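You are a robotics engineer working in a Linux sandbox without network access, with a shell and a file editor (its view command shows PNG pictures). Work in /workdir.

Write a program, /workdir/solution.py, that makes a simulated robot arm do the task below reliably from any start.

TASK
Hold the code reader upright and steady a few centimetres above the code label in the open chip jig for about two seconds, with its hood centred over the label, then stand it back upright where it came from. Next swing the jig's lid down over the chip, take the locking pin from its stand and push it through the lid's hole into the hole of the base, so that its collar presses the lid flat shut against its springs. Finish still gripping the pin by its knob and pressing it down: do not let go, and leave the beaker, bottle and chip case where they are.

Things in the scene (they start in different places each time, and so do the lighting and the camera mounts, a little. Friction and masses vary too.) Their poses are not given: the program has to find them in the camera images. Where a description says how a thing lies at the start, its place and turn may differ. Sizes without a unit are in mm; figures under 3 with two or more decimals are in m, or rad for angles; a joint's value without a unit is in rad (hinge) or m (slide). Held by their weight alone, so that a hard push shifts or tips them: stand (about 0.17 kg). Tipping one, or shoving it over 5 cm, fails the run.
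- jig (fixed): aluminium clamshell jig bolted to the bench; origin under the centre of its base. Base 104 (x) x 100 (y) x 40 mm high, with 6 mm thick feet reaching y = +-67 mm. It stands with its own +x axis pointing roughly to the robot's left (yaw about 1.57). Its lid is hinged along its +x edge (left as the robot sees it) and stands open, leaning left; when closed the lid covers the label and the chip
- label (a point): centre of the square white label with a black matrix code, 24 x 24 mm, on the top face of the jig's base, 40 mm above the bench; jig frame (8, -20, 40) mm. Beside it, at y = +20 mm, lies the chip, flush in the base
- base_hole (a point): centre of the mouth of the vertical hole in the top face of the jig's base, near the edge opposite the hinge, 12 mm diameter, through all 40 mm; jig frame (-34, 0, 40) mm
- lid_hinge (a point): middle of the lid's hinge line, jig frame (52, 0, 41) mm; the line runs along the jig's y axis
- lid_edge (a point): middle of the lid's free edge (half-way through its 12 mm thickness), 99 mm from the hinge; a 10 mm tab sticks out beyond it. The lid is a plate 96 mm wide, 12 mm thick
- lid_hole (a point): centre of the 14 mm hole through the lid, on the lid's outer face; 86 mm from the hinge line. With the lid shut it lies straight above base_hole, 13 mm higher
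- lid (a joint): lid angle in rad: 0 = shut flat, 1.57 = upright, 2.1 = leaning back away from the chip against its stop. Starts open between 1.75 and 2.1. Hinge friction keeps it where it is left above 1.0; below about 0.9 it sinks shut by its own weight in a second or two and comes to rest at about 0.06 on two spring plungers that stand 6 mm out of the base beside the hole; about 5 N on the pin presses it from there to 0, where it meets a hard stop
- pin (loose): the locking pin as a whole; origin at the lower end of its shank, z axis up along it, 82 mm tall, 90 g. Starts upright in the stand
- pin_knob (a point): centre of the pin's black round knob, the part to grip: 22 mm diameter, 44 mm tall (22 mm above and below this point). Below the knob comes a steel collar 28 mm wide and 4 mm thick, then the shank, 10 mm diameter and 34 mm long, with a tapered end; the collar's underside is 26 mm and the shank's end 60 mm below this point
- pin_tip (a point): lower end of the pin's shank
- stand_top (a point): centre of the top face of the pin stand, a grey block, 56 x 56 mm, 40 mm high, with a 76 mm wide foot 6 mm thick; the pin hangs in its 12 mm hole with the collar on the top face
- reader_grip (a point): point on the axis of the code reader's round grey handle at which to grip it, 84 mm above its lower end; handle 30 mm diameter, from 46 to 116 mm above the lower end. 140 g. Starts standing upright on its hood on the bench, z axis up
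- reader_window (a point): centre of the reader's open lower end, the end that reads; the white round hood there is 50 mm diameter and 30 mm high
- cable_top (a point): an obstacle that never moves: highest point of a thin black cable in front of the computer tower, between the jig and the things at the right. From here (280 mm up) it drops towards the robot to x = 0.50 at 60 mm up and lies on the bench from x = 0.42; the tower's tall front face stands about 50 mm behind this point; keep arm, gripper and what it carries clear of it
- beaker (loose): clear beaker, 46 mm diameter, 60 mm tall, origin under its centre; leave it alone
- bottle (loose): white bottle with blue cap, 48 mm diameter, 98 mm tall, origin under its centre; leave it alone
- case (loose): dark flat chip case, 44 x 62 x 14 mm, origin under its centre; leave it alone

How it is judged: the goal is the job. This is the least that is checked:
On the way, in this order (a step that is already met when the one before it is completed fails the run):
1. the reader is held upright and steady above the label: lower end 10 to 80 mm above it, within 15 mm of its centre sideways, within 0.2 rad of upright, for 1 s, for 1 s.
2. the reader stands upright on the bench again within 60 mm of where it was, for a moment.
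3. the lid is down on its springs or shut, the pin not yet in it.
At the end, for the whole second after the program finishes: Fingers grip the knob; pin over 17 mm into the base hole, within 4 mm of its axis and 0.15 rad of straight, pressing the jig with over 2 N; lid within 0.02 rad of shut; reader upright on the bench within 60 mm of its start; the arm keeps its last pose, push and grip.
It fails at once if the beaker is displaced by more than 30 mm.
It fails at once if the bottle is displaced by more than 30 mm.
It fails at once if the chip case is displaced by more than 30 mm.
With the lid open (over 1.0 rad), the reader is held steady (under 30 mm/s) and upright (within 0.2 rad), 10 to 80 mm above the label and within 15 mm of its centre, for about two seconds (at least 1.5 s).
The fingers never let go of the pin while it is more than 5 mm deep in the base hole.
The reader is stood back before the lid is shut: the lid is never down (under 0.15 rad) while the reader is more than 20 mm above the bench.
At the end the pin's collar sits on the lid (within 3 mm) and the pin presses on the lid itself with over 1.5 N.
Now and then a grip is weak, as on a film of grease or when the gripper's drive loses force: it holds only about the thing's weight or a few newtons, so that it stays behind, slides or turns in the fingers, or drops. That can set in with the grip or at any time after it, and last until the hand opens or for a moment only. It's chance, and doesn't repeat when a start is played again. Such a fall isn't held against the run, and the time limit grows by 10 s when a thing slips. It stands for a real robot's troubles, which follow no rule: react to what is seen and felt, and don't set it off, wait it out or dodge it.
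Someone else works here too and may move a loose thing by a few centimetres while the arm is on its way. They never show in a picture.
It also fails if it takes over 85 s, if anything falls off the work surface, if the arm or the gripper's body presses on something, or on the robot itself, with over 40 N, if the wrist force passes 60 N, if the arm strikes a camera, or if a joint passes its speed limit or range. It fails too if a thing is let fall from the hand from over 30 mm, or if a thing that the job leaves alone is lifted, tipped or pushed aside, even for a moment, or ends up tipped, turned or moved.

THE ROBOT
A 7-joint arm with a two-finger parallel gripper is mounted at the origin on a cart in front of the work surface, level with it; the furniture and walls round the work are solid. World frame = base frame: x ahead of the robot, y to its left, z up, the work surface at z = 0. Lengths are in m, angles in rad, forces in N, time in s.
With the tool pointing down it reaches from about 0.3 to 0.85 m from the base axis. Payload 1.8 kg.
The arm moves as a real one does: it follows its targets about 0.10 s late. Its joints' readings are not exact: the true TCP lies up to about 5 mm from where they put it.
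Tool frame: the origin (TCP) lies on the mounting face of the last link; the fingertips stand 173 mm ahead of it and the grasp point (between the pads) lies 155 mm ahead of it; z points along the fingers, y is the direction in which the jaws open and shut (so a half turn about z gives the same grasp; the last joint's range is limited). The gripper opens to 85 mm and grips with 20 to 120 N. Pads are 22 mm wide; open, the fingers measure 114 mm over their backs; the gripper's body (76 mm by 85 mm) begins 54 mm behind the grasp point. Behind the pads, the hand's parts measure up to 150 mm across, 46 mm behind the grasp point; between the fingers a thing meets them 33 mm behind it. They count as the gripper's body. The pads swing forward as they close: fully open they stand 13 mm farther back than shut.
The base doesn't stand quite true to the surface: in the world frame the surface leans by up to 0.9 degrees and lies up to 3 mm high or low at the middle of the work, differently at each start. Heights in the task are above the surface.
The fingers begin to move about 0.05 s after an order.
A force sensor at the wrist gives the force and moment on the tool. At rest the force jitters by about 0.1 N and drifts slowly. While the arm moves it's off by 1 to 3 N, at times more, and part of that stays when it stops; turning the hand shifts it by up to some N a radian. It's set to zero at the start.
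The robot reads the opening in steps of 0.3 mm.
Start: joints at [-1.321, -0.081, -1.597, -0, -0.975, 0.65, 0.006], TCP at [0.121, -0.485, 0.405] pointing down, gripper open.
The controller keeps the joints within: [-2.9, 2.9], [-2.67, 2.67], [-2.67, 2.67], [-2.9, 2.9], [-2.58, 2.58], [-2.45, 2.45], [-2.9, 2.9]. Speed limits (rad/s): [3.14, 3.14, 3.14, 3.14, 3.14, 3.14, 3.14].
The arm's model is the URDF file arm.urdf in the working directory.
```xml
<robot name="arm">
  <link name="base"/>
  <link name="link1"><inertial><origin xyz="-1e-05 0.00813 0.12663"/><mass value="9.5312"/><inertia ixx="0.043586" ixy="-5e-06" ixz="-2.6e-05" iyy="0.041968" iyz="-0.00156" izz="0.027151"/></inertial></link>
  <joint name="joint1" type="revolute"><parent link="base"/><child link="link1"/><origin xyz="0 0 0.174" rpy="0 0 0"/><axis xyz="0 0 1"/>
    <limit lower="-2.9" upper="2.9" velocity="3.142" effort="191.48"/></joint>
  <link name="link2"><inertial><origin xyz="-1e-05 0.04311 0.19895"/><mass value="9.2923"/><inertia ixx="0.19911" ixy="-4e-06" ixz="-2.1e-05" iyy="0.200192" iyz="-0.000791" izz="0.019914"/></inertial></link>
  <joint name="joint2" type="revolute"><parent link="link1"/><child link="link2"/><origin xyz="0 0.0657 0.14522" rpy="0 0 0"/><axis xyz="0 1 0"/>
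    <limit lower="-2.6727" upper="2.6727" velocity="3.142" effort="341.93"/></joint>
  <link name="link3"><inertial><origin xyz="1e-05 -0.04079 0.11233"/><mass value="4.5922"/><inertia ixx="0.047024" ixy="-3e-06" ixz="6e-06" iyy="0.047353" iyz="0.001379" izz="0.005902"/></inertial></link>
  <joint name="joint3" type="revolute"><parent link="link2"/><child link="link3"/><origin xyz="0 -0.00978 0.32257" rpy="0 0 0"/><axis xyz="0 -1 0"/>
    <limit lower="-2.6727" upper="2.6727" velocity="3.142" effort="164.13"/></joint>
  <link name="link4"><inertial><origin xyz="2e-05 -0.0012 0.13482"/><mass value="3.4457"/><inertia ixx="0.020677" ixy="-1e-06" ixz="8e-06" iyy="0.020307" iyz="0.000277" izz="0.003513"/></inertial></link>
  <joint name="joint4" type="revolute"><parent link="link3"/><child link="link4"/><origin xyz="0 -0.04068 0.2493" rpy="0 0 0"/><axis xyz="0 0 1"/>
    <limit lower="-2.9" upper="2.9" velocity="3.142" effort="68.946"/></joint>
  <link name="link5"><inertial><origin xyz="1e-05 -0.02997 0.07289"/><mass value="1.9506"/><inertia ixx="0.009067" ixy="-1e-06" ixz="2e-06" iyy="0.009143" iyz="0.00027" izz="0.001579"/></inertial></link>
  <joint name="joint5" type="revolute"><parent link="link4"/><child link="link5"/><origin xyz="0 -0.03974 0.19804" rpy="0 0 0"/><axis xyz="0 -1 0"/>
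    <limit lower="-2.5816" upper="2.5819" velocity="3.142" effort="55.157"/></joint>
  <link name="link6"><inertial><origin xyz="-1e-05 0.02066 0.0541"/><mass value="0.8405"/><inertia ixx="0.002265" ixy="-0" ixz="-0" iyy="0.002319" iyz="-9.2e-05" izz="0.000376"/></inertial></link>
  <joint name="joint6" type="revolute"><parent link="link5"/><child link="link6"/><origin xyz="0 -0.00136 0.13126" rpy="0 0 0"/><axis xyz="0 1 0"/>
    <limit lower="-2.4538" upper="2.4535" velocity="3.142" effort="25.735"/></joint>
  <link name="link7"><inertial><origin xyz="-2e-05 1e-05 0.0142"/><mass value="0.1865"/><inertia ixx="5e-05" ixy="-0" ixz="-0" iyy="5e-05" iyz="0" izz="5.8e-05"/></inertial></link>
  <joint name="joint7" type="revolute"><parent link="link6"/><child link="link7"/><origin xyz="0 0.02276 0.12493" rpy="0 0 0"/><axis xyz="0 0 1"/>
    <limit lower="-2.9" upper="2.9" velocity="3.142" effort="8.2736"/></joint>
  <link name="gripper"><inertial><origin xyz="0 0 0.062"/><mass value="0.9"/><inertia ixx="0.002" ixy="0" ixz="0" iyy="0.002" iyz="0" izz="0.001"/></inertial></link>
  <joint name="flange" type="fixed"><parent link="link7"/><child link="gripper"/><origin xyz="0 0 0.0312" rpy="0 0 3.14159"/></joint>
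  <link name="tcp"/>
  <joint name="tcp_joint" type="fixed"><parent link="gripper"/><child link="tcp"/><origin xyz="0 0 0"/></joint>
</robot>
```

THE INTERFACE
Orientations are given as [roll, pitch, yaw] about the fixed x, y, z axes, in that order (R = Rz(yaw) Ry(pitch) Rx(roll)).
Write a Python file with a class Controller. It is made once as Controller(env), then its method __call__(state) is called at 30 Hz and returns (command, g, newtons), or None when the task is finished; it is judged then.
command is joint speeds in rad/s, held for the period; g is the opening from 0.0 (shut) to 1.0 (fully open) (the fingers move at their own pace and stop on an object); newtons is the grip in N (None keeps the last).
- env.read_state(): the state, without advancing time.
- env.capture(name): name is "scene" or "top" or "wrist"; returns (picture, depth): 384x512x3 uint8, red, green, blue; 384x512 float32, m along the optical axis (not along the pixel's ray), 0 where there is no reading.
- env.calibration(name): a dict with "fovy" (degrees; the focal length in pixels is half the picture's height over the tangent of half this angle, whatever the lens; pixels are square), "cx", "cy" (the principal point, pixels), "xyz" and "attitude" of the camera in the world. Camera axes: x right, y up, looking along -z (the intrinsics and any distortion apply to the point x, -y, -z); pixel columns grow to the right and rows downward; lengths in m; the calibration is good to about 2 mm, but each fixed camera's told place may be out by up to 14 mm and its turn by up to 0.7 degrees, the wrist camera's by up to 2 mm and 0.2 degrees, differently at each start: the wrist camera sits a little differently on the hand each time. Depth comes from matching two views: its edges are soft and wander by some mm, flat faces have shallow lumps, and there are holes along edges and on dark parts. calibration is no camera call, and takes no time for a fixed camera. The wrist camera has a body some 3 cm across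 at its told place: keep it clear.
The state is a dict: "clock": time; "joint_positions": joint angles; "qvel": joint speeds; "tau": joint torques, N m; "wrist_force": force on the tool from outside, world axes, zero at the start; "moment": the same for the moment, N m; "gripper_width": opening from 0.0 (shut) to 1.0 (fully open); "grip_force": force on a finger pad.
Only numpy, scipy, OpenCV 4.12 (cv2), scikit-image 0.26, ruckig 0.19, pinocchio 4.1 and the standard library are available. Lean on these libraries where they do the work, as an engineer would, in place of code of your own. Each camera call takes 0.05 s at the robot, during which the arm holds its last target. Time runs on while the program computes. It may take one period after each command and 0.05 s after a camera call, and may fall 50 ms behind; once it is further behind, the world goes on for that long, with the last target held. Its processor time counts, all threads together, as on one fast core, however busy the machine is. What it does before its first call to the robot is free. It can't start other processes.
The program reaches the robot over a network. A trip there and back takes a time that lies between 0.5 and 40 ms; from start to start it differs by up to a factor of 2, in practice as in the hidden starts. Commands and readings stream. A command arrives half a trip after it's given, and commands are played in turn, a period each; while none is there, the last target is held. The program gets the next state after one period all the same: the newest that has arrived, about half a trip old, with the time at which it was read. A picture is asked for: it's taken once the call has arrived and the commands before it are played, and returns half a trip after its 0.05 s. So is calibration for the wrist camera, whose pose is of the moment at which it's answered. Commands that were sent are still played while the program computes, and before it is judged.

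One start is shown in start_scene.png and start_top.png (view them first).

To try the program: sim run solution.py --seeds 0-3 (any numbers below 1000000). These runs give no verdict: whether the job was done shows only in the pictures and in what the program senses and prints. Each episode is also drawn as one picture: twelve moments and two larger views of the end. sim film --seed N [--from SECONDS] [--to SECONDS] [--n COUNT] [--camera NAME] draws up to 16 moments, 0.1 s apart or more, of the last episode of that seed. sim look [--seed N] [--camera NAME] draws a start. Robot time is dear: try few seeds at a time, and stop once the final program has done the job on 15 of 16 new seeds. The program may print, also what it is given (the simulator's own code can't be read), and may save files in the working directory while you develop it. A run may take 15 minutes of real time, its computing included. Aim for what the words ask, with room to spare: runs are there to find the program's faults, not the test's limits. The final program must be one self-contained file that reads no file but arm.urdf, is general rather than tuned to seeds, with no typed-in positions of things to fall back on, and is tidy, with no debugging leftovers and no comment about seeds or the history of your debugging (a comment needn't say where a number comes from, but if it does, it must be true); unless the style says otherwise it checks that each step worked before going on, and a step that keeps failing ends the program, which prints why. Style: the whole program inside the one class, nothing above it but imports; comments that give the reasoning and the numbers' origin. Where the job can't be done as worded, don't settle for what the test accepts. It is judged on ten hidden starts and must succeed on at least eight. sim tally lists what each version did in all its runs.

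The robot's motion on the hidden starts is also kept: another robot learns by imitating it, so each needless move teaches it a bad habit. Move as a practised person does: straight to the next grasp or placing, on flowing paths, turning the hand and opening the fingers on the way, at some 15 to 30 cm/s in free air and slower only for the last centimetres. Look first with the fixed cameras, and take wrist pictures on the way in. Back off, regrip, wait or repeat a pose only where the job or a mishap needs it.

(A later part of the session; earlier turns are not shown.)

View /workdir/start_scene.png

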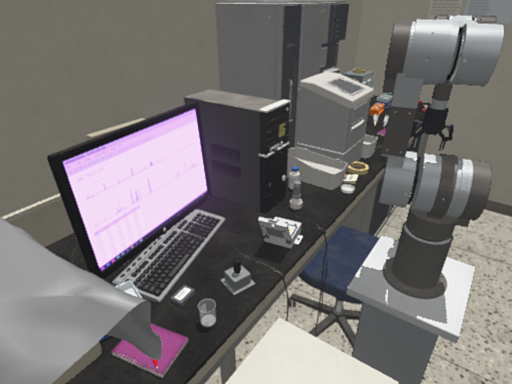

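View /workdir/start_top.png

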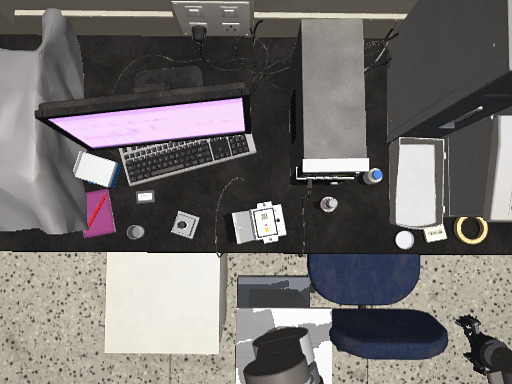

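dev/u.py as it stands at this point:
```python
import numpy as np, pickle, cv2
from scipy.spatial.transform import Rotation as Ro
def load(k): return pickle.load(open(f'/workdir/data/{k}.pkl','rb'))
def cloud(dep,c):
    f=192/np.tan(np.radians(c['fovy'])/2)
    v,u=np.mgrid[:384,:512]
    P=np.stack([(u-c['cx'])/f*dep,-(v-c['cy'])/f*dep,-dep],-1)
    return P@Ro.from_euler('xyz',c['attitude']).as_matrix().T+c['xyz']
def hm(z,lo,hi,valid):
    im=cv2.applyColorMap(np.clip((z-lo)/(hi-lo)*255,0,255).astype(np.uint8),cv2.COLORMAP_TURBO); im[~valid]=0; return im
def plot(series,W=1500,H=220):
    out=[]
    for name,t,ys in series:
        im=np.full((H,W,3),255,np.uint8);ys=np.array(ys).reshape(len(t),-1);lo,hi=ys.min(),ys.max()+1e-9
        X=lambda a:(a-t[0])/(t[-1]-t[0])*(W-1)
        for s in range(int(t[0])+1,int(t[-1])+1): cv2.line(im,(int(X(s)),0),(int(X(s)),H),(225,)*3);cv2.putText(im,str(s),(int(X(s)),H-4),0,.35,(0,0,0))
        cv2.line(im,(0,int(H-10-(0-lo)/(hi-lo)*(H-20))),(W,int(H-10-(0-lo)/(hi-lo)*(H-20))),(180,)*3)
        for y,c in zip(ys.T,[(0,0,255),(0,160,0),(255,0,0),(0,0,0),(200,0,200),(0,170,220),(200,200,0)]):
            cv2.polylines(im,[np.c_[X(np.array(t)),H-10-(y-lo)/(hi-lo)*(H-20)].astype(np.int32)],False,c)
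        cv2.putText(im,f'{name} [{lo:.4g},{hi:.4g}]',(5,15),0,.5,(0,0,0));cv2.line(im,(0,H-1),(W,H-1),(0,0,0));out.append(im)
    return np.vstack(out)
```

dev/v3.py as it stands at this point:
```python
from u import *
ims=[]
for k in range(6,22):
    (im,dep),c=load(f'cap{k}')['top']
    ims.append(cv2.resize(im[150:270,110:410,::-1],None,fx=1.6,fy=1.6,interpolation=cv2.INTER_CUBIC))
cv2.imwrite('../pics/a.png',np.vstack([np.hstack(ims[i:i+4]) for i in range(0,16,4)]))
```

```bash
cd /workdir; cat > solution.py <<'E'
import itertools
from types import SimpleNamespace

import cv2
import numpy as np
import pinocchio as pino
from scipy import ndimage
from scipy.optimize import least_squares
from scipy.spatial.transform import Rotation


class Controller:
    DT = 1 / 30
    GRASP = 0.155
    STROKE = 0.085
    START = (-1.321, -0.081, -1.597, 0.0, -0.975, 0.65, 0.006)
    FAST, NEAR, SLOW = 0.28, 0.13, 0.05
    TURN = 1.3
    MARGIN = 0.035
    CELL = 0.008
    GRID_LOW = np.array([0.24, -0.72, 0.0])
    GRID_SIZE = (76, 180, 80)
    UP = np.array([0.0, 0.0, 1.0])
    LABEL = np.array([0.008, -0.020, 0.040])
    HOLE = np.array([-0.034, 0.0, 0.040])
    HINGE = np.array([0.052, 0.0, 0.041])

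    class Failure(Exception):
        pass

    class Mishap(Exception):
        pass

    def __init__(self, env):
        cv2.setNumThreads(1)
        self.env = env
        self.model = pino.buildModelFromUrdf("arm.urdf")
        self.data = self.model.createData()
        self.tcp = self.model.getFrameId("tcp")
        self.reader = SimpleNamespace(
            name="reader", grip=0.092, width=0.030, top=0.116, newtons=50,
            outline=np.array([[25, 0], [25, 30], [19, 30], [19, 46], [15, 46], [15, 116], [0, 116]]) / 1000,
            balls=((0.020, 0.028), (0.055, 0.020)), signature=(0.115, 0.021))
        self.pin = SimpleNamespace(
            name="pin", grip=0.061, width=0.022, top=0.082, newtons=80,
            outline=np.array([[3, 0], [5, 5], [5, 34], [14, 34], [14, 38], [11, 38], [11, 82], [0, 82]]) / 1000,
            balls=((0.006, 0.008), (0.036, 0.014)), signature=(0.084, 0.040))
        self.held = None
        self.opening, self.newtons = 1.0, 40
        self.q = np.array(self.START)
        R, p = self.fk(self.q)
        self.pose = np.r_[p + R[:, 2] * self.GRASP, np.arctan2(R[1, 0], R[0, 0]), 0.0]
        self.window = np.hanning(16)[1:-1] / np.hanning(16).sum()
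        self.trail = np.tile(self.pose, (len(self.window), 1))
        self.script = self.job()

    def __call__(self, state):
        self.state = state
        try:
            next(self.script)
        except StopIteration:
            return None
        except self.Failure as why:
            print(f"stopped at {state['clock']:.1f} s: {why}")
            return None
        step = self.ik(self.pose, self.q, 3)[0] - self.q
        step /= max(1.0, np.abs(step).max() / (2.4 * self.DT))
        self.q = self.q + step
        return step / self.DT, self.opening, self.newtons

    def say(self, text):
        print(f"{self.state['clock']:5.1f} s  {text}")

    # ---------------------------------------------------------------- the job

    def job(self):
        self.survey()
        home = self.reader.at.copy()
        yield from self.pick(self.reader, self.jig_point(self.LABEL + 0.035 * self.UP))
        home = self.reader.at.copy()
        yield from self.scan_label()
        yield from self.stand_reader(home)
        yield from self.close_lid()
        yield from self.pick(self.pin, self.jig_point(self.HOLE - 0.021 * self.UP))
        yield from self.insert_pin()

    def pick(self, thing, bound_for):
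        self.map_obstacles(without=thing)
        grip = thing.at + thing.grip * self.UP
        turn = self.choose_turn([grip, bound_for + thing.grip * self.UP])
        self.opening = (thing.width + 0.034) / self.STROKE
        back = -self.rotation(turn)[:, 2]
        rise = thing.top - thing.grip + 0.018 + 0.040
        yield from self.fly(np.r_[grip + rise * self.UP, turn])
        yield from self.rest(0.45)
        view = self.look()
        found = self.find_standing(thing, view)
        if found is None:
            raise self.Failure(f"cannot see the {thing.name}")
        self.say(f"{thing.name} at {found.round(4)}, {(1000 * (found - thing.at)).round(1)} mm from expected; turn {turn.round(2)}")
        thing.at = found
        grip = thing.at + thing.grip * self.UP
        yield from self.go(np.r_[grip + (rise - 0.028) * self.UP, turn], self.NEAR)
        yield from self.go(np.r_[grip + 0.008 * self.UP, turn], self.NEAR)
        yield from self.go(np.r_[grip, turn], self.SLOW)
        yield from self.rest(0.35)
        self.look()
        self.opening, self.newtons = 0.0, thing.newtons
        yield from self.rest(0.45)
        self.say(f"width {self.width():.4f} force {self.state['grip_force']:.1f}")
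        R = self.rotation(turn)
        self.held = thing
        self.offset, self.tilt = R.T @ (thing.at - grip), turn[1]
        yield from self.go(np.r_[grip + 0.045 * self.UP, turn], self.NEAR)

    def hand_for(self, point, yaw):
        turn = np.array([yaw, self.tilt])
        return np.r_[point - self.rotation(turn) @ self.offset, turn]

    def scan_label(self):
        yaw = self.trail[-1, 3]
        yield from self.fly(self.hand_for(self.jig_point(self.LABEL + [-0.015, 0, 0.065]), yaw))
        yield from self.rest(0.45)
        view = self.look()
        self.refine_jig(view)
        self.feel_in_hand(view)
        yield from self.go(self.hand_for(self.jig_point(self.LABEL + 0.035 * self.UP), yaw), 0.08)
        yield from self.rest(0.6)
        for _ in range(4):
            self.look()
            yield from self.rest(0.45)

    def stand_reader(self, home):
        yaw = self.trail[-1, 3]
        self.map_obstacles(without=self.reader)
        yield from self.fly(self.hand_for(home + 0.04 * self.UP, yaw))
        yield from self.go(self.hand_for(home + 0.012 * self.UP, yaw), self.NEAR)
        yield from self.go(self.hand_for(home + 0.003 * self.UP, yaw), self.SLOW)
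        yield from self.rest(0.4)
        zero = self.state["wrist_force"]
        for _ in range(30):
            if self.state["wrist_force"][2] - zero[2] > 3:
                break
            yield from self.nudge(-0.008 * self.DT * self.UP)
        self.held = None
        self.opening = (self.reader.width + 0.026) / self.STROKE
        yield from self.rest(0.25)
        self.look()
        yield from self.go(self.trail[-1] + [0, 0, 0.06, 0, 0], 0.2)

    def close_lid(self):
        self.map_obstacles()
        behind = 0.052 - 0.109 * np.cos(self.lid) + 0.012 + 0.030
        tips = [self.jig_point([x, 0.026, z + 0.018]) for x, z in ((behind, 0.116), (0.034, 0.114), (0.012, 0.098))]
        turn = self.choose_turn(tips, leans=(0.0,))
        self.opening = 0.0
        yield from self.fly(np.r_[tips[0] + 0.05 * self.UP, turn])
        for tip in tips:
            yield from self.go(np.r_[tip, turn], self.NEAR)
        yield from self.go(np.r_[tips[-1] + 0.05 * self.UP, turn], self.NEAR)
        self.lid = 0.6

    def insert_pin(self):
        self.lid = 0.06
        self.map_obstacles(without=self.pin)
        yaw = self.trail[-1, 3]
        hole = self.jig_point(self.HOLE)
        yield from self.fly(self.hand_for(hole + 0.045 * self.UP, yaw))
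        yield from self.rest(0.6)
        view = self.look()
        self.feel_in_hand(view)
        zero = self.state["wrist_force"]
        yield from self.go(self.hand_for(hole + 0.022 * self.UP, yaw), self.SLOW)
        yield from self.rest(0.6)
        self.look()
        for _ in range(200):
            force = self.state["wrist_force"] - zero
            fast = self.pose[2] > self.hand_for(hole - 0.013 * self.UP, yaw)[2]
            speed = np.r_[0.0003 * force[:2], -(0.02 if fast and force[2] < 3 else 0.0005 * (12 - force[2]))]
            yield from self.nudge(speed * self.DT)
        self.look()
        yield from self.rest(1.5)

    # ----------------------------------------------------------------- motion

    def fk(self, q):
        pino.framesForwardKinematics(self.model, self.data, q)
        frame = self.data.oMf[self.tcp]
        return frame.rotation.copy(), frame.translation.copy()

    @staticmethod
    def rotation(turn):
        yaw, lean = np.moveaxis(np.asarray(turn), -1, 0)
        cy, sy, cl, sl = np.cos(yaw), np.sin(yaw), np.cos(lean), np.sin(lean)
        rows = [[cy * cl, sy, -cy * sl], [sy * cl, -cy, -sy * sl], [-sl, 0 * cl, -cl]]
        return np.moveaxis(np.array(rows), (0, 1), (-2, -1))

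    def ik(self, pose, q, rounds):
        R = self.rotation(pose[3:])
        p = pose[:3] - self.GRASP * R[:, 2]
        q, free = q.copy(), [0, 1, 2, 3, 4, 6]
        for _ in range(rounds):
            J = pino.computeFrameJacobian(self.model, self.data, q, self.tcp, pino.LOCAL_WORLD_ALIGNED)[:, free]
            R_now, p_now = self.fk(q)
            error = np.r_[p - p_now, pino.log3(R @ R_now.T)]
            q[free] += J.T @ np.linalg.solve(J @ J.T + 1e-5 * np.eye(6), error)
        return q, np.abs(error).max()

    def width(self):
        return self.state["gripper_width"] * self.STROKE

    def tick(self, lead):
        self.trail = np.vstack([self.trail[1:], lead])
        self.pose = self.window @ self.trail
        yield

    def rest(self, seconds):
        for _ in range(round(seconds / self.DT)):
            yield from self.tick(self.trail[-1])

    def nudge(self, shift):
        self.trail[:, :3] += shift
        yield from self.tick(self.trail[-1])

    def follow(self, path, speed):
        steps = np.diff(path, axis=0)
        times = np.maximum(np.linalg.norm(steps[:, :3], axis=1) / speed, np.linalg.norm(steps[:, 3:], axis=1) / self.TURN)
        times = np.r_[0, np.cumsum(times)]
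        for t in np.linspace(0, times[-1], max(1, round(times[-1] / self.DT)) + 1)[1:]:
            yield from self.tick([np.interp(t, times, column) for column in path.T])

    def go(self, goal, speed):
        yield from self.follow(np.array([self.trail[-1], goal]), speed)

    def fly(self, goal):
        start = self.trail[-1]
        u = np.linspace(0, 1, 19)[:, None]
        line = start + u * (goal - start)
        bends = np.array([[-back, 0, up, 0, 0] for back in (0, 0.06, 0.13) for up in (0, 0.05, 0.11, 0.19)])
        early, late = 3 * u * (1 - u) ** 2, 3 * u ** 2 * (1 - u)
        paths = (line + early * bends[:, None, None] + late * bends[None, :, None]).reshape(-1, *line.shape)
        gaps = self.gaps(paths)
        length = np.linalg.norm(np.diff(paths[..., :3], axis=1), axis=2).sum(1)
        best = np.argmin(length * (1 + 6 * self.crowding(gaps).mean(1)))
        self.say(f"fly {length[best]:.2f} bends {bends[best // 12, [0, 2]]} {bends[best % 12, [0, 2]]} gap {gaps[best].min():.3f} ends {gaps[best, 0].min():.3f} {gaps[best, -1].min():.3f}")
        yield from self.follow(paths[best], self.FAST)

    # -------------------------------------------------------------- clearance

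    def map_obstacles(self, without=None):
        points = [self.fixed + self.shift]
        along, across = np.mgrid[0:0.111:0.004, -0.048:0.049:0.004].reshape(2, -1)
        for thick in (0.0, 0.006, 0.012):
            points.append(self.jig_point(self.lid_point(along, across, thick, self.lid)))
        for thing in (self.reader, self.pin):
            if thing is not without and thing is not self.held:
                for radius, height in thing.outline:
                    angle = np.linspace(0, 2 * np.pi, 24)
                    points.append(thing.at + np.c_[radius * np.cos(angle), radius * np.sin(angle), height + 0 * angle])
        points = np.vstack(points)
        cells = np.round((points - self.GRID_LOW) / self.CELL).astype(int)
        cells = cells[((cells[:, :2] >= 0) & (cells[:, :2] < self.GRID_SIZE[:2])).all(1)]
        tops = np.zeros(self.GRID_SIZE[:2], int)
        np.maximum.at(tops, (cells[:, 0], cells[:, 1]), cells[:, 2])
        flat = np.array([cv2.distanceTransform((tops < level).astype(np.uint8), cv2.DIST_L2, 5)
                         for level in range(self.GRID_SIZE[2])]).clip(0, 13) ** 2
        field = flat.copy()
        for drop in range(1, 13):
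            np.minimum(field[drop:], flat[:-drop] + drop ** 2, out=field[drop:])
        self.field = np.moveaxis(np.sqrt(field) * self.CELL, 0, 2)

    def gaps(self, poses):
        balls = [(0, s * y, z, r) for s in (-1, 1)
                 for y, z, r in ((0.032, 0.005, 0.014), (0.046, -0.028, 0.018), (0.054, -0.055, 0.021))]
        balls += [(0, 0, -0.085, 0.043), (0, 0, -0.135, 0.043), (0.069, 0.020, -0.123, 0.024),
                  (0, 0, -0.195, 0.034), (0, 0, -0.245, 0.034)]
        if self.held:
            axis = self.rotation([0, self.tilt])[2]
            balls += [(*(self.offset + height * axis), radius) for height, radius in self.held.balls]
        balls = np.array(balls)
        R = self.rotation(poses[..., 3:])
        centres = poses[..., None, :3] + np.swapaxes(R @ balls[:, :3].T, -1, -2)
        wrist = poses[..., :3] - 0.311 * R[..., 2]
        out = wrist * [1, 1, 0] / np.linalg.norm(wrist[..., :2], axis=-1, keepdims=True)
        left = np.cross(self.UP, out)
        fifth = wrist - 0.08 * out + 0.104 * self.UP
        housings = np.stack([wrist, wrist - 0.055 * left, fifth - 0.03 * left, fifth + 0.04 * left], axis=-2)
        centres = np.concatenate([centres, housings], axis=-2)
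        radii = np.r_[balls[:, 3], 0.05, 0.052, 0.062, 0.062]
        cells = np.round((centres - self.GRID_LOW) / self.CELL).astype(int).clip(0, np.array(self.GRID_SIZE) - 1)
        return self.field[cells[..., 0], cells[..., 1], cells[..., 2]] - radii

    def crowding(self, gaps):
        return (np.maximum(0, 1 - gaps / self.MARGIN) ** 2).sum(-1)

    def choose_turn(self, places, leans=(0.0, 0.15, 0.3)):
        turns = np.array(list(itertools.product(np.arange(-3.1, 0.5, 0.1), leans)))
        poses = np.array([[np.r_[place, turn] for place in places] for turn in turns])
        gaps = self.gaps(poses)
        cost = self.crowding(gaps).sum(1) + 0.1 * np.abs(turns[:, 0] - self.trail[-1, 3]) + 0.6 * np.abs(turns[:, 1])
        last = np.arctan2(poses[..., 1], poses[..., 0]) - poses[..., 3]
        cost[np.abs(last).max(1) > 2.7] = np.inf
        self.say(f"turn {turns[np.argmin(cost)].round(2)} gaps {np.sort(gaps[np.argmin(cost)])[:, :4].round(3).tolist()}")
        return turns[np.argmin(cost)]

    # ----------------------------------------------------------------- seeing

    def look(self, camera="wrist"):
        picture, depth = self.env.capture(camera)
        told = self.env.calibration(camera)
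        return self.make_view(picture, depth, told, self.env.read_state()["joint_positions"])

    def make_view(self, picture, depth, told, q):
        view = SimpleNamespace(grey=picture.max(2), depth=depth, eye=np.array(told["xyz"]), hand=self.fk(q),
                               R=Rotation.from_euler("xyz", told["attitude"]).as_matrix() * [1, -1, -1],
                               focal=len(depth) / 2 / np.tan(np.radians(told["fovy"]) / 2),
                               centre=np.array([told["cx"], told["cy"]]))
        rows, columns = np.indices(depth.shape, dtype=np.float32)
        rays = np.stack([(columns - told["cx"]) / view.focal, (rows - told["cy"]) / view.focal, np.ones_like(rows)], -1)
        view.cloud = (rays * depth[..., None]) @ view.R.T + view.eye
        spread = cv2.morphologyEx(depth, cv2.MORPH_GRADIENT, np.ones((3, 3)))
        view.sound = (depth > 0) & (spread < 9 * depth / view.focal)
        points = view.cloud[::4, ::4][view.sound[::4, ::4]]
        points = points[(np.abs(points[:, 2]) < 0.035) & (points[:, 0] > 0.3) & (np.hypot(*points[:, :2].T) < 0.85)]
        if len(points) < 100:
            raise self.Failure("cannot see the bench")
        rows = np.c_[points[:, :2], np.ones(len(points))]
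        view.bench = np.array([0, 0, np.percentile(points[:, 2], 25)])
        for band in (0.012, 0.007, 0.004, 0.003):
            near = np.abs(rows @ view.bench - points[:, 2]) < band
            view.bench = np.linalg.lstsq(rows[near], points[near, 2], rcond=None)[0]
        view.height = view.cloud @ np.r_[-view.bench[:2], 1] - view.bench[2]
        return view

    def survey(self):
        view = self.look("top")
        cloud = np.dstack([view.cloud[..., :2], view.height])
        reach = (view.depth > 0) & (cloud[..., 0] > 0.3) & (np.hypot(cloud[..., 0], cloud[..., 1]) < 1.0)
        points = cloud[reach & (view.height > -0.02)]
        self.jig, self.jig_yaw = np.array([0.55, 0.0, 0.0]), np.pi / 2
        match = self.match_jig(view, self.base_pattern, 0.04, (0.5, 0.3), np.arange(-0.8, 0.81, 0.08), 0.003)
        self.jig, self.jig_yaw = match[0] * [1, 1, 0], match[1]
        match = self.match_jig(view, self.base_pattern, 0.04, (0.012, 0.012), np.arange(-0.08, 0.081, 0.02), 0.001)
        self.jig, self.jig_yaw = match[0] * [1, 1, 0], match[1]
        self.say(f"jig {self.jig.round(3)} {self.jig_yaw:.3f} score {match[2]:.2f}")
        self.lid = self.lid_angle(points)
        smooth = cv2.medianBlur(np.where(reach, view.height, 0).astype(np.float32), 3)
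        peaks = (smooth == cv2.dilate(smooth, np.ones((9, 9)))) & (smooth > 0.07) & (smooth < 0.13) & reach
        spots = []
        for peak, top in zip(cloud[peaks], smooth[peaks]):
            near = points[(np.abs(points[:, 0] - peak[0]) < 0.07) & (np.abs(points[:, 1] - peak[1]) < 0.07)]
            cap = (near[:, 2] > top - 0.012) & (np.hypot(*(near - peak)[:, :2].T) < 0.025)
            if cap.sum() < 8:
                continue
            centre = near[cap, :2].mean(0)
            radius = np.hypot(*(near[:, :2] - centre).T)
            rings = [near[(radius >= a) & (radius < b), 2] for a, b in ((0, 0.008), (0.019, 0.025), (0.042, 0.055))]
            if all(len(ring) for ring in rings):
                spots.append([*centre, *map(np.median, rings)])
        spots = np.reshape(spots, (-1, 5))
        for thing in (self.reader, self.pin):
            misfit = np.abs(spots[:, 2:] - [*thing.signature, 0]) @ [1, 0.4, 0.5]
            if not (misfit < 0.012).any():
                raise self.Failure(f"cannot find the {thing.name} from above")
            thing.at = np.r_[spots[np.argmin(misfit), :2], 0.0 if thing is self.reader else 0.006]
            self.say(f"{thing.name} {thing.at.round(3)} misfit {misfit.min():.4f}")
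        fixed = cloud[reach & view.sound & (view.height > 0.01)]
        local = self.in_jig(fixed)
        fixed[(np.abs(local[:, 1]) < 0.065) & (np.abs(local[:, 0] - 0.035) < 0.1) & (fixed[:, 2] < 0.17), 2] = 0
        x, y = np.mgrid[-0.052:0.053:0.004, -0.05:0.051:0.004].reshape(2, -1)
        fixed = np.vstack([fixed, self.jig_point(np.c_[x, y, 0.04 + 0 * x])])
        fixed = fixed[np.hypot(*(fixed - self.reader.at)[:, :2].T) > 0.036]
        under_pin = np.hypot(*(fixed - self.pin.at)[:, :2].T) < 0.025
        fixed[under_pin, 2] = np.minimum(fixed[under_pin, 2], 0.04)
        self.fixed = np.vstack([fixed, self.find_cable(points)])
        self.shift = np.zeros(3)
        self.say(f"lid {self.lid:.2f}")

    def find_cable(self, points):
        high = points[(np.abs(points[:, 2] - 0.27) < 0.03) & (points[:, 1] < self.jig[1]) & (points[:, 1] > self.jig[1] - 0.35)]
        if len(high) < 3:
            raise self.Failure("cannot find the cable")
        top = np.median(high[np.argsort(high[:, 0])[:5]], axis=0)
        self.say(f"cable {top.round(3)}")
        course = np.array([[top[0] + 0.05, 0.28], [min(top[0], 0.505), 0.28], [0.50, 0.06], [0.42, 0.01]])
        x, z = np.vstack([np.linspace(a, b, 15) for a, b in zip(course, course[1:])]).T
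        return np.c_[x, top[1] + 0 * x, z]

    def jig_point(self, local):
        return self.jig + np.asarray(local) @ Rotation.from_euler("z", self.jig_yaw).as_matrix().T

    def in_jig(self, points):
        return (points - self.jig) @ Rotation.from_euler("z", self.jig_yaw).as_matrix()

    def lid_point(self, along, across, thick, angle):
        c, s = np.cos(angle), np.sin(angle)
        return self.HINGE + np.stack(np.broadcast_arrays(thick * s - along * c, across, thick * c + along * s), -1)

    def lid_angle(self, points):
        x, y, z = (self.in_jig(points) - self.HINGE).T
        on = (np.abs(y) < 0.04) & (np.abs(np.hypot(x, z) - 0.08) < 0.02) & (z > 0.045)
        return np.median(np.arctan2(z[on], -x[on])) if on.sum() > 10 else None

    @staticmethod
    def base_pattern(x, y):
        ring = np.maximum(np.abs(x - 0.008) - 0.032, np.abs(y) - 0.043)
        rim = np.maximum(-x - 0.052, np.abs(y) - 0.05)
        dark = np.select([np.abs(ring) < 0.002, np.abs(ring) < 0.0045], [1.0, -0.8], 0.0)
        level = np.where((x < 0.046) & (rim < 0.012), np.where(rim < 0, 0.1, -0.1), 0.0)
        return dark, level

    def match_jig(self, view, pattern, level, span, turns, pitch):
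        half = round(0.075 / pitch)
        nx, ny = (half + round(s / pitch) for s in span)
        x, y = np.mgrid[-nx:nx + 1, -ny:ny + 1] * pitch
        world = self.jig_point(np.dstack([x, y, 0 * x]))
        world[..., 2] = world[..., :2] @ view.bench[:2] + view.bench[2] + level
        seen = (world - view.eye) @ view.R
        pixels = (seen[..., :2] / seen[..., 2:] * view.focal + view.centre).astype(np.float32)
        grey = cv2.remap(view.grey.astype(np.float32), pixels, None, cv2.INTER_LINEAR)
        above = np.where(view.depth > 0, view.height - level, np.nan).astype(np.float32)
        above = cv2.remap(above, pixels, None, cv2.INTER_NEAREST, borderValue=np.nan)
        flush = np.abs(above) < 0.007
        size = 2 * round(0.004 / pitch) + 1
        dark = (1 - grey / (1 + cv2.morphologyEx(grey, cv2.MORPH_CLOSE, np.ones((size, size))))) * flush
        maps = dark.astype(np.float32), flush.astype(np.float32) - (above < -0.007)
        x, y = np.mgrid[-half:half + 1, -half:half + 1] * pitch
        scores = []
        for turn in turns:
            c, s = np.cos(turn), np.sin(turn)
            parts = pattern(c * x + s * y, c * y - s * x)
            scores.append(sum(cv2.matchTemplate(m, p.astype(np.float32), cv2.TM_CCORR) for m, p in zip(maps, parts))
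                          / sum(np.abs(p).sum() for p in parts))
        scores = np.array(scores)
        k, i, j = np.unravel_index(np.argmax(scores), scores.shape)
        return world[i + half, j + half] - level * self.UP, self.jig_yaw + turns[k], scores.max()

    def refine_jig(self, view):
        before = self.jig
        self.jig, self.jig_yaw, score = self.match_jig(view, self.base_pattern, 0.04, (0.04, 0.04), np.arange(-0.045, 0.046, 0.015), 0.001)
        self.shift = self.shift + self.jig - before
        self.pin.at = self.pin.at + self.jig - before
        self.say(f"jig {self.jig.round(4)} {self.jig_yaw:.3f} score {score:.2f} shift {self.shift.round(4)}")

    @staticmethod
    def off_surface(thing, points, origin, axis):
        along = (points - origin) @ axis
        flat = np.c_[np.sqrt(np.maximum(((points - origin) ** 2).sum(1) - along ** 2, 0)), along]
        corner, side = thing.outline[:-1], np.diff(thing.outline, axis=0)
        apart = flat[:, None] - corner
        share = ((apart * side).sum(2) / (side ** 2).sum(1)).clip(0, 1)
        return np.sqrt(((apart - share[..., None] * side) ** 2).sum(2).min(1))

    def find_standing(self, thing, view):
        level = thing.at[2] - self.shift[2] + thing.top
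        near = np.hypot(*np.moveaxis(view.cloud[..., :2] - thing.at[:2], -1, 0)) < 0.1
        cap = near & (view.depth > 0) & (np.abs(view.height - level) < 0.004)
        count, labels = cv2.connectedComponents(cv2.morphologyEx(cap.astype(np.uint8), cv2.MORPH_OPEN, np.ones((5, 5))))
        best, most = None, 0
        for label in range(1, count):
            disc = view.cloud[labels == label]
            centre, radius = cv2.minEnclosingCircle((1000 * disc[:, :2]).astype(np.float32))
            if abs(radius / 1000 - thing.width / 2) < 0.004 and len(disc) > most:
                best, most = np.r_[np.array(centre) / 1000, np.median(disc[:, 2]) - thing.top], len(disc)
        return best

    def feel_in_hand(self, view):
        pass
E
cat > dev/mk.py <<'E'
"""solution.py + logging (+ optional extra patch file) -> dev/run.py"""
import sys
src=open('/workdir/solution.py').read()
extra=open(sys.argv[1]).read() if len(sys.argv)>1 else ''
open('/workdir/dev/run.py','w').write(src+'''
import pickle, time
_Base=Controller
class _Env:
    def __init__(s,env): s.e=env; s.pics=[]
    def read_state(s): return s.e.read_state()
    def calibration(s,n):
        c=s.e.calibration(n)
        if s.pics and s.pics[-1]['name']==n and 'told' not in s.pics[-1]: s.pics[-1]['told']=c
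        return c
    def capture(s,n):
        a=s.e.read_state(); r=s.e.capture(n); c=s.c
        s.pics.append(dict(name=n,im=r[0],dep=r[1],a=a,b=s.e.read_state(),held=c.held.name if c.held else None,
            **{k:np.copy(getattr(c,k)) for k in('jig','jig_yaw','offset','tilt','shift') if hasattr(c,k)})); return r
class Controller(_Base):
    def __init__(s,env):
        e=_Env(env); e.c=s; s.log=[]; super().__init__(e)
    def __call__(s,st):
        t=time.process_time()
        try: r=super().__call__(st)
        except Exception:
            import traceback; print(traceback.format_exc()); r=None
        s.log.append((st,s.pose.copy(),s.opening,time.process_time()-t))
        if r is None:
            k=str(int(abs(s.env.pics[0]['told']['xyz'][0])*1e7))[-5:]
            print('log',k); pickle.dump((s.log,s.env.pics),open(f'/workdir/data/r{k}.pkl','wb'))
        return r
'''+extra)
E
cat > dev/off.py <<'E'
import sys,os,time; sys.path.insert(0,'/workdir'); sys.path.insert(0,'/workdir/dev'); os.chdir('/workdir')
from u import *
from solution import Controller
class E:
    def __init__(s,d): s.d=d
    def capture(s,n): return s.d[n][0]
    def calibration(s,n): return s.d[n][1]
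    def read_state(s): return s.d['state']
if __name__=='__main__':
  ims=[]
  for k in range(22):
    d=load(f'cap{k}');c=Controller(E(d));c.state=d['state'];out=[];c.say=out.append
    t=time.process_time();c.survey();t1=time.process_time();c.map_obstacles(c.reader);t2=time.process_time()
    c.choose_turn([c.reader.at+[0,0,.092],c.jig_point(c.LABEL+[0,0,.127])]);c.lid=.06;c.map_obstacles(c.pin);c.choose_turn([c.pin.at+[0,0,.061],c.jig_point(c.HOLE+[0,0,.04])])
    print(k,round(t1-t,2),round(t2-t1,3),' | '.join(out))
    H=(c.field<.002).sum(2)*c.CELL;ims.append(cv2.resize(hm(H[::-1,::-1],0,.4,H[::-1,::-1]>-1),None,fx=2.6,fy=2.6,interpolation=0))
  cv2.imwrite('pics/a.png',np.vstack([np.hstack(ims[i:i+4]) for i in range(0,20,4)]))
E
python3 dev/off.py
```

View /workdir/pics/a.png

```text
0 0.12 0.016 jig [0.471 0.092 0.   ] 1.611 score 0.37 | reader [ 0.405 -0.161  0.   ] misfit 0.0006 | pin [0.499 0.37  0.006] misfit 0.0015 | cable [ 0.534 -0.063  0.249] | lid 2.00 | turn [-1.3  0. ] gaps [[0.042, 0.042, 0.052, 0.054], [0.042, 0.042, 0.052, 0.054]] | turn [-1.7  0. ] gaps [[0.011, 0.012, 0.041, 0.041], [0.002, 0.002, 0.034, 0.038]]
1 0.1 0.015 jig [ 0.416  0.106 -0.   ] 1.871 score 0.39 | reader [ 0.417 -0.171  0.   ] misfit 0.0030 | pin [0.417 0.332 0.006] misfit 0.0015 | cable [ 0.53  -0.035  0.26 ] | lid 1.92 | turn [-1.3  0. ] gaps [[0.042, 0.042, 0.052, 0.054], [0.042, 0.042, 0.052, 0.054]] | turn [0.1 0. ] gaps [[0.01, 0.012, 0.04, 0.041], [0.002, 0.006, 0.038, 0.041]]
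2 0.1 0.016 jig [0.437 0.077 0.   ] 1.191 score 0.38 | reader [ 0.544 -0.247  0.   ] misfit 0.0031 | pin [0.432 0.401 0.006] misfit 0.0021 | cable [ 0.541 -0.052  0.257] | lid 1.96 | turn [-1.3  0. ] gaps [[0.028, 0.035, 0.035, 0.037], [0.042, 0.042, 0.048, 0.052]] | turn [-1.1  0. ] gaps [[0.012, 0.015, 0.042, 0.042], [0.002, 0.002, 0.038, 0.039]]
3 0.1 0.016 jig [0.502 0.058 0.   ] 1.271 score 0.36 | reader [ 0.478 -0.114  0.   ] misfit 0.0026 | pin [0.499 0.36  0.006] misfit 0.0037 | cable [ 0.546 -0.051  0.257] | lid 2.01 | turn [-2.2   0.15] gaps [[0.029, 0.038, 0.042, 0.042], [0.025, 0.035, 0.039, 0.042]] | turn [-1.8  0. ] gaps [[0.01, 0.011, 0.035, 0.041], [0.002, 0.002, 0.02, 0.025]]
4 0.1 0.015 jig [ 0.482  0.093 -0.   ] 1.391 score 0.39 | reader [0.386 0.364 0.   ] misfit 0.0018 | pin [ 0.433 -0.224  0.006] misfit 0.0018 | cable [ 0.531 -0.056  0.258] | lid 1.92 | turn [-1.3  0. ] gaps [[0.042, 0.042, 0.052, 0.054], [0.042, 0.042, 0.046, 0.05]] | turn [-0.1  0. ] gaps [[0.01, 0.011, 0.041, 0.041], [0.002, 0.009, 0.034, 0.035]]
5 0.11 0.017 jig [ 0.436  0.049 -0.   ] 1.231 score 0.36 | reader [ 0.421 -0.21   0.   ] misfit 0.0014 | pin [0.429 0.332 0.006] misfit 0.0015 | cable [ 0.521 -0.046  0.253] | lid 2.08 | turn [-1.4  0. ] gaps [[0.042, 0.042, 0.052, 0.054], [0.037, 0.042, 0.042, 0.052]] | turn [-1.6  0. ] gaps [[0.011, 0.012, 0.041, 0.041], [0.002, 0.002, 0.038, 0.038]]
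6 0.11 0.015 jig [ 0.514  0.087 -0.   ] 1.751 score 0.38 | reader [0.472 0.366 0.   ] misfit 0.0018 | pin [ 0.492 -0.141  0.006] misfit 0.0012 | cable [ 0.55  -0.047  0.248] | lid 2.03 | turn [-1.3  0. ] gaps [[0.042, 0.042, 0.052, 0.054], [0.037, 0.038, 0.042, 0.042]] | turn [-2.5  0.3] gaps [[0.009, 0.011, 0.035, 0.041], [0.002, 0.004, 0.022, 0.022]]
7 0.1 0.015 jig [0.434 0.049 0.   ] 1.751 score 0.36 | reader [0.432 0.368 0.   ] misfit 0.0022 | pin [ 0.447 -0.279  0.006] misfit 0.0027 | cable [ 0.538 -0.057  0.262] | lid 1.97 | turn [-1.3  0. ] gaps [[0.042, 0.042, 0.052, 0.054], [0.042, 0.042, 0.05, 0.052]] | turn [-1.8  0. ] gaps [[0.01, 0.011, 0.036, 0.037], [0.002, 0.002, 0.037, 0.038]]
8 0.09 0.016 jig [0.446 0.041 0.   ] 1.471 score 0.35 | reader [0.465 0.423 0.   ] misfit 0.0046 | pin [ 0.454 -0.217  0.006] misfit 0.0042 | cable [ 0.538 -0.056  0.261] | lid 1.85 | turn [-1.4  0. ] gaps [[0.042, 0.042, 0.052, 0.054], [0.034, 0.042, 0.042, 0.046]] | turn [-1.8  0. ] gaps [[0.011, 0.012, 0.031, 0.041], [0.002, 0.002, 0.029, 0.038]]
9 0.1 0.016 jig [ 0.436  0.081 -0.   ] 1.351 score 0.35 | reader [ 0.451 -0.213  0.   ] misfit 0.0030 | pin [0.44  0.334 0.006] misfit 0.0028 | cable [ 0.533 -0.056  0.251] | lid 2.04 | turn [-1.3  0. ] gaps [[0.042, 0.042, 0.048, 0.052], [0.042, 0.042, 0.052, 0.054]] | turn [-1.2  0. ] gaps [[0.01, 0.015, 0.036, 0.038], [0.002, 0.002, 0.038, 0.038]]
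10 0.11 0.016 jig [0.45  0.101 0.   ] 1.311 score 0.35 | reader [ 0.508 -0.273  0.   ] misfit 0.0020 | pin [0.418 0.427 0.006] misfit 0.0015 | cable [ 0.536 -0.051  0.259] | lid 2.00 | turn [-1.7  0. ] gaps [[0.031, 0.037, 0.042, 0.042], [0.042, 0.042, 0.052, 0.054]] | turn [-1.  0.] gaps [[0.011, 0.011, 0.04, 0.042], [0.002, 0.004, 0.038, 0.038]]
11 0.1 0.016 jig [ 0.454  0.041 -0.   ] 1.231 score 0.40 | reader [0.409 0.34  0.   ] misfit 0.0019 | pin [ 0.445 -0.197  0.006] misfit 0.0008 | cable [ 0.516 -0.054  0.252] | lid 1.94 | turn [-1.6  0. ] gaps [[0.042, 0.042, 0.052, 0.054], [0.034, 0.038, 0.039, 0.042]] | turn [-1.4  0. ] gaps [[0.01, 0.011, 0.039, 0.04], [0.002, 0.002, 0.037, 0.038]]
12 0.1 0.016 jig [ 0.49   0.057 -0.   ] 1.311 score 0.36 | reader [ 0.48  -0.243  0.   ] misfit 0.0011 | pin [0.518 0.332 0.006] misfit 0.0007 | cable [ 0.534 -0.038  0.259] | lid 2.07 | turn [-2.  0.] gaps [[0.042, 0.042, 0.052, 0.054], [0.024, 0.027, 0.032, 0.037]] | turn [-1.6  0. ] gaps [[0.01, 0.011, 0.038, 0.041], [0.002, 0.002, 0.012, 0.019]]
13 0.11 0.016 jig [0.457 0.054 0.   ] 1.391 score 0.37 | reader [ 0.477 -0.231  0.   ] misfit 0.0015 | pin [0.454 0.338 0.006] misfit 0.0016 | cable [ 0.553 -0.047  0.26 ] | lid 1.82 | turn [-1.5  0. ] gaps [[0.036, 0.037, 0.038, 0.042], [0.033, 0.042, 0.042, 0.044]] | turn [-1.8  0. ] gaps [[0.01, 0.012, 0.041, 0.041], [0.002, 0.002, 0.035, 0.038]]
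14 0.11 0.016 jig [0.432 0.143 0.   ] 1.791 score 0.38 | reader [0.484 0.325 0.   ] misfit 0.0047 | pin [ 0.412 -0.129  0.006] misfit 0.0020 | cable [ 0.534 -0.041  0.256] | lid 2.00 | turn [-1.3  0. ] gaps [[0.036, 0.038, 0.042, 0.042], [0.042, 0.042, 0.052, 0.054]] | turn [0.1 0. ] gaps [[0.011, 0.015, 0.041, 0.042], [0.002, 0.004, 0.038, 0.042]]
15 0.11 0.016 jig [ 0.453  0.101 -0.   ] 1.451 score 0.35 | reader [0.475 0.354 0.   ] misfit 0.0011 | pin [ 0.412 -0.17   0.006] misfit 0.0015 | cable [ 0.519 -0.047  0.255] | lid 1.99 | turn [-1.3  0. ] gaps [[0.042, 0.042, 0.052, 0.054], [0.042, 0.042, 0.052, 0.054]] | turn [0. 0.] gaps [[0.015, 0.015, 0.042, 0.042], [0.002, 0.009, 0.03, 0.035]]
16 0.12 0.016 jig [0.478 0.062 0.   ] 1.451 score 0.38 | reader [ 0.389 -0.146  0.   ] misfit 0.0042 | pin [0.446 0.37  0.006] misfit 0.0025 | cable [ 0.526 -0.063  0.254] | lid 1.83 | turn [-1.3  0. ] gaps [[0.042, 0.042, 0.052, 0.054], [0.034, 0.037, 0.042, 0.042]] | turn [-1.5  0. ] gaps [[0.011, 0.012, 0.041, 0.042], [0.002, 0.002, 0.02, 0.029]]
17 0.13 0.017 jig [0.469 0.066 0.   ] 1.231 score 0.37 | reader [0.398 0.455 0.   ] misfit 0.0029 | pin [ 0.451 -0.274  0.006] misfit 0.0013 | cable [ 0.532 -0.051  0.254] | lid 1.84 | turn [-1.5  0. ] gaps [[0.042, 0.042, 0.052, 0.054], [0.034, 0.042, 0.042, 0.043]] | turn [-1.5  0. ] gaps [[0.011, 0.012, 0.04, 0.041], [0.002, 0.002, 0.038, 0.038]]
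18 0.11 0.016 jig [ 0.458  0.063 -0.   ] 1.271 score 0.36 | reader [0.538 0.281 0.   ] misfit 0.0054 | pin [ 0.473 -0.226  0.006] misfit 0.0024 | cable [ 0.538 -0.044  0.255] | lid 2.01 | turn [-1.6  0. ] gaps [[0.042, 0.042, 0.052, 0.054], [0.039, 0.042, 0.042, 0.047]] | turn [0.2 0. ] gaps [[0.011, 0.012, 0.038, 0.042], [0.002, 0.004, 0.027, 0.03]]
19 0.11 0.016 jig [ 0.463  0.122 -0.   ] 1.271 score 0.37 | reader [0.468 0.391 0.   ] misfit 0.0025 | pin [ 0.451 -0.169  0.006] misfit 0.0037 | cable [ 0.545 -0.037  0.259] | lid 1.92 | turn [-1.3  0. ] gaps [[0.042, 0.042, 0.052, 0.054], [0.042, 0.042, 0.047, 0.052]] | turn [-1.4  0. ] gaps [[0.011, 0.012, 0.038, 0.042], [0.002, 0.002, 0.038, 0.038]]
20 0.11 0.016 jig [0.423 0.093 0.   ] 1.551 score 0.36 | reader [0.441 0.295 0.   ] misfit 0.0037 | pin [ 0.421 -0.234  0.006] misfit 0.0022 | cable [ 0.526 -0.062  0.257] | lid 1.82 | turn [-1.3  0. ] gaps [[0.042, 0.042, 0.052, 0.054], [0.042, 0.042, 0.044, 0.052]] | turn [-1.4  0. ] gaps [[0.011, 0.012, 0.04, 0.041], [0.002, 0.002, 0.038, 0.038]]
21 0.11 0.017 jig [0.502 0.074 0.   ] 1.271 score 0.37 | reader [0.432 0.415 0.   ] misfit 0.0033 | pin [ 0.479 -0.167  0.006] misfit 0.0025 | cable [ 0.549 -0.038  0.256] | lid 1.83 | turn [-1.8  0. ] gaps [[0.042, 0.042, 0.052, 0.054], [0.032, 0.036, 0.042, 0.042]] | turn [-2.1  0. ] gaps [[0.01, 0.011, 0.038, 0.041], [0.002, 0.002, 0.025, 0.028]]
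```

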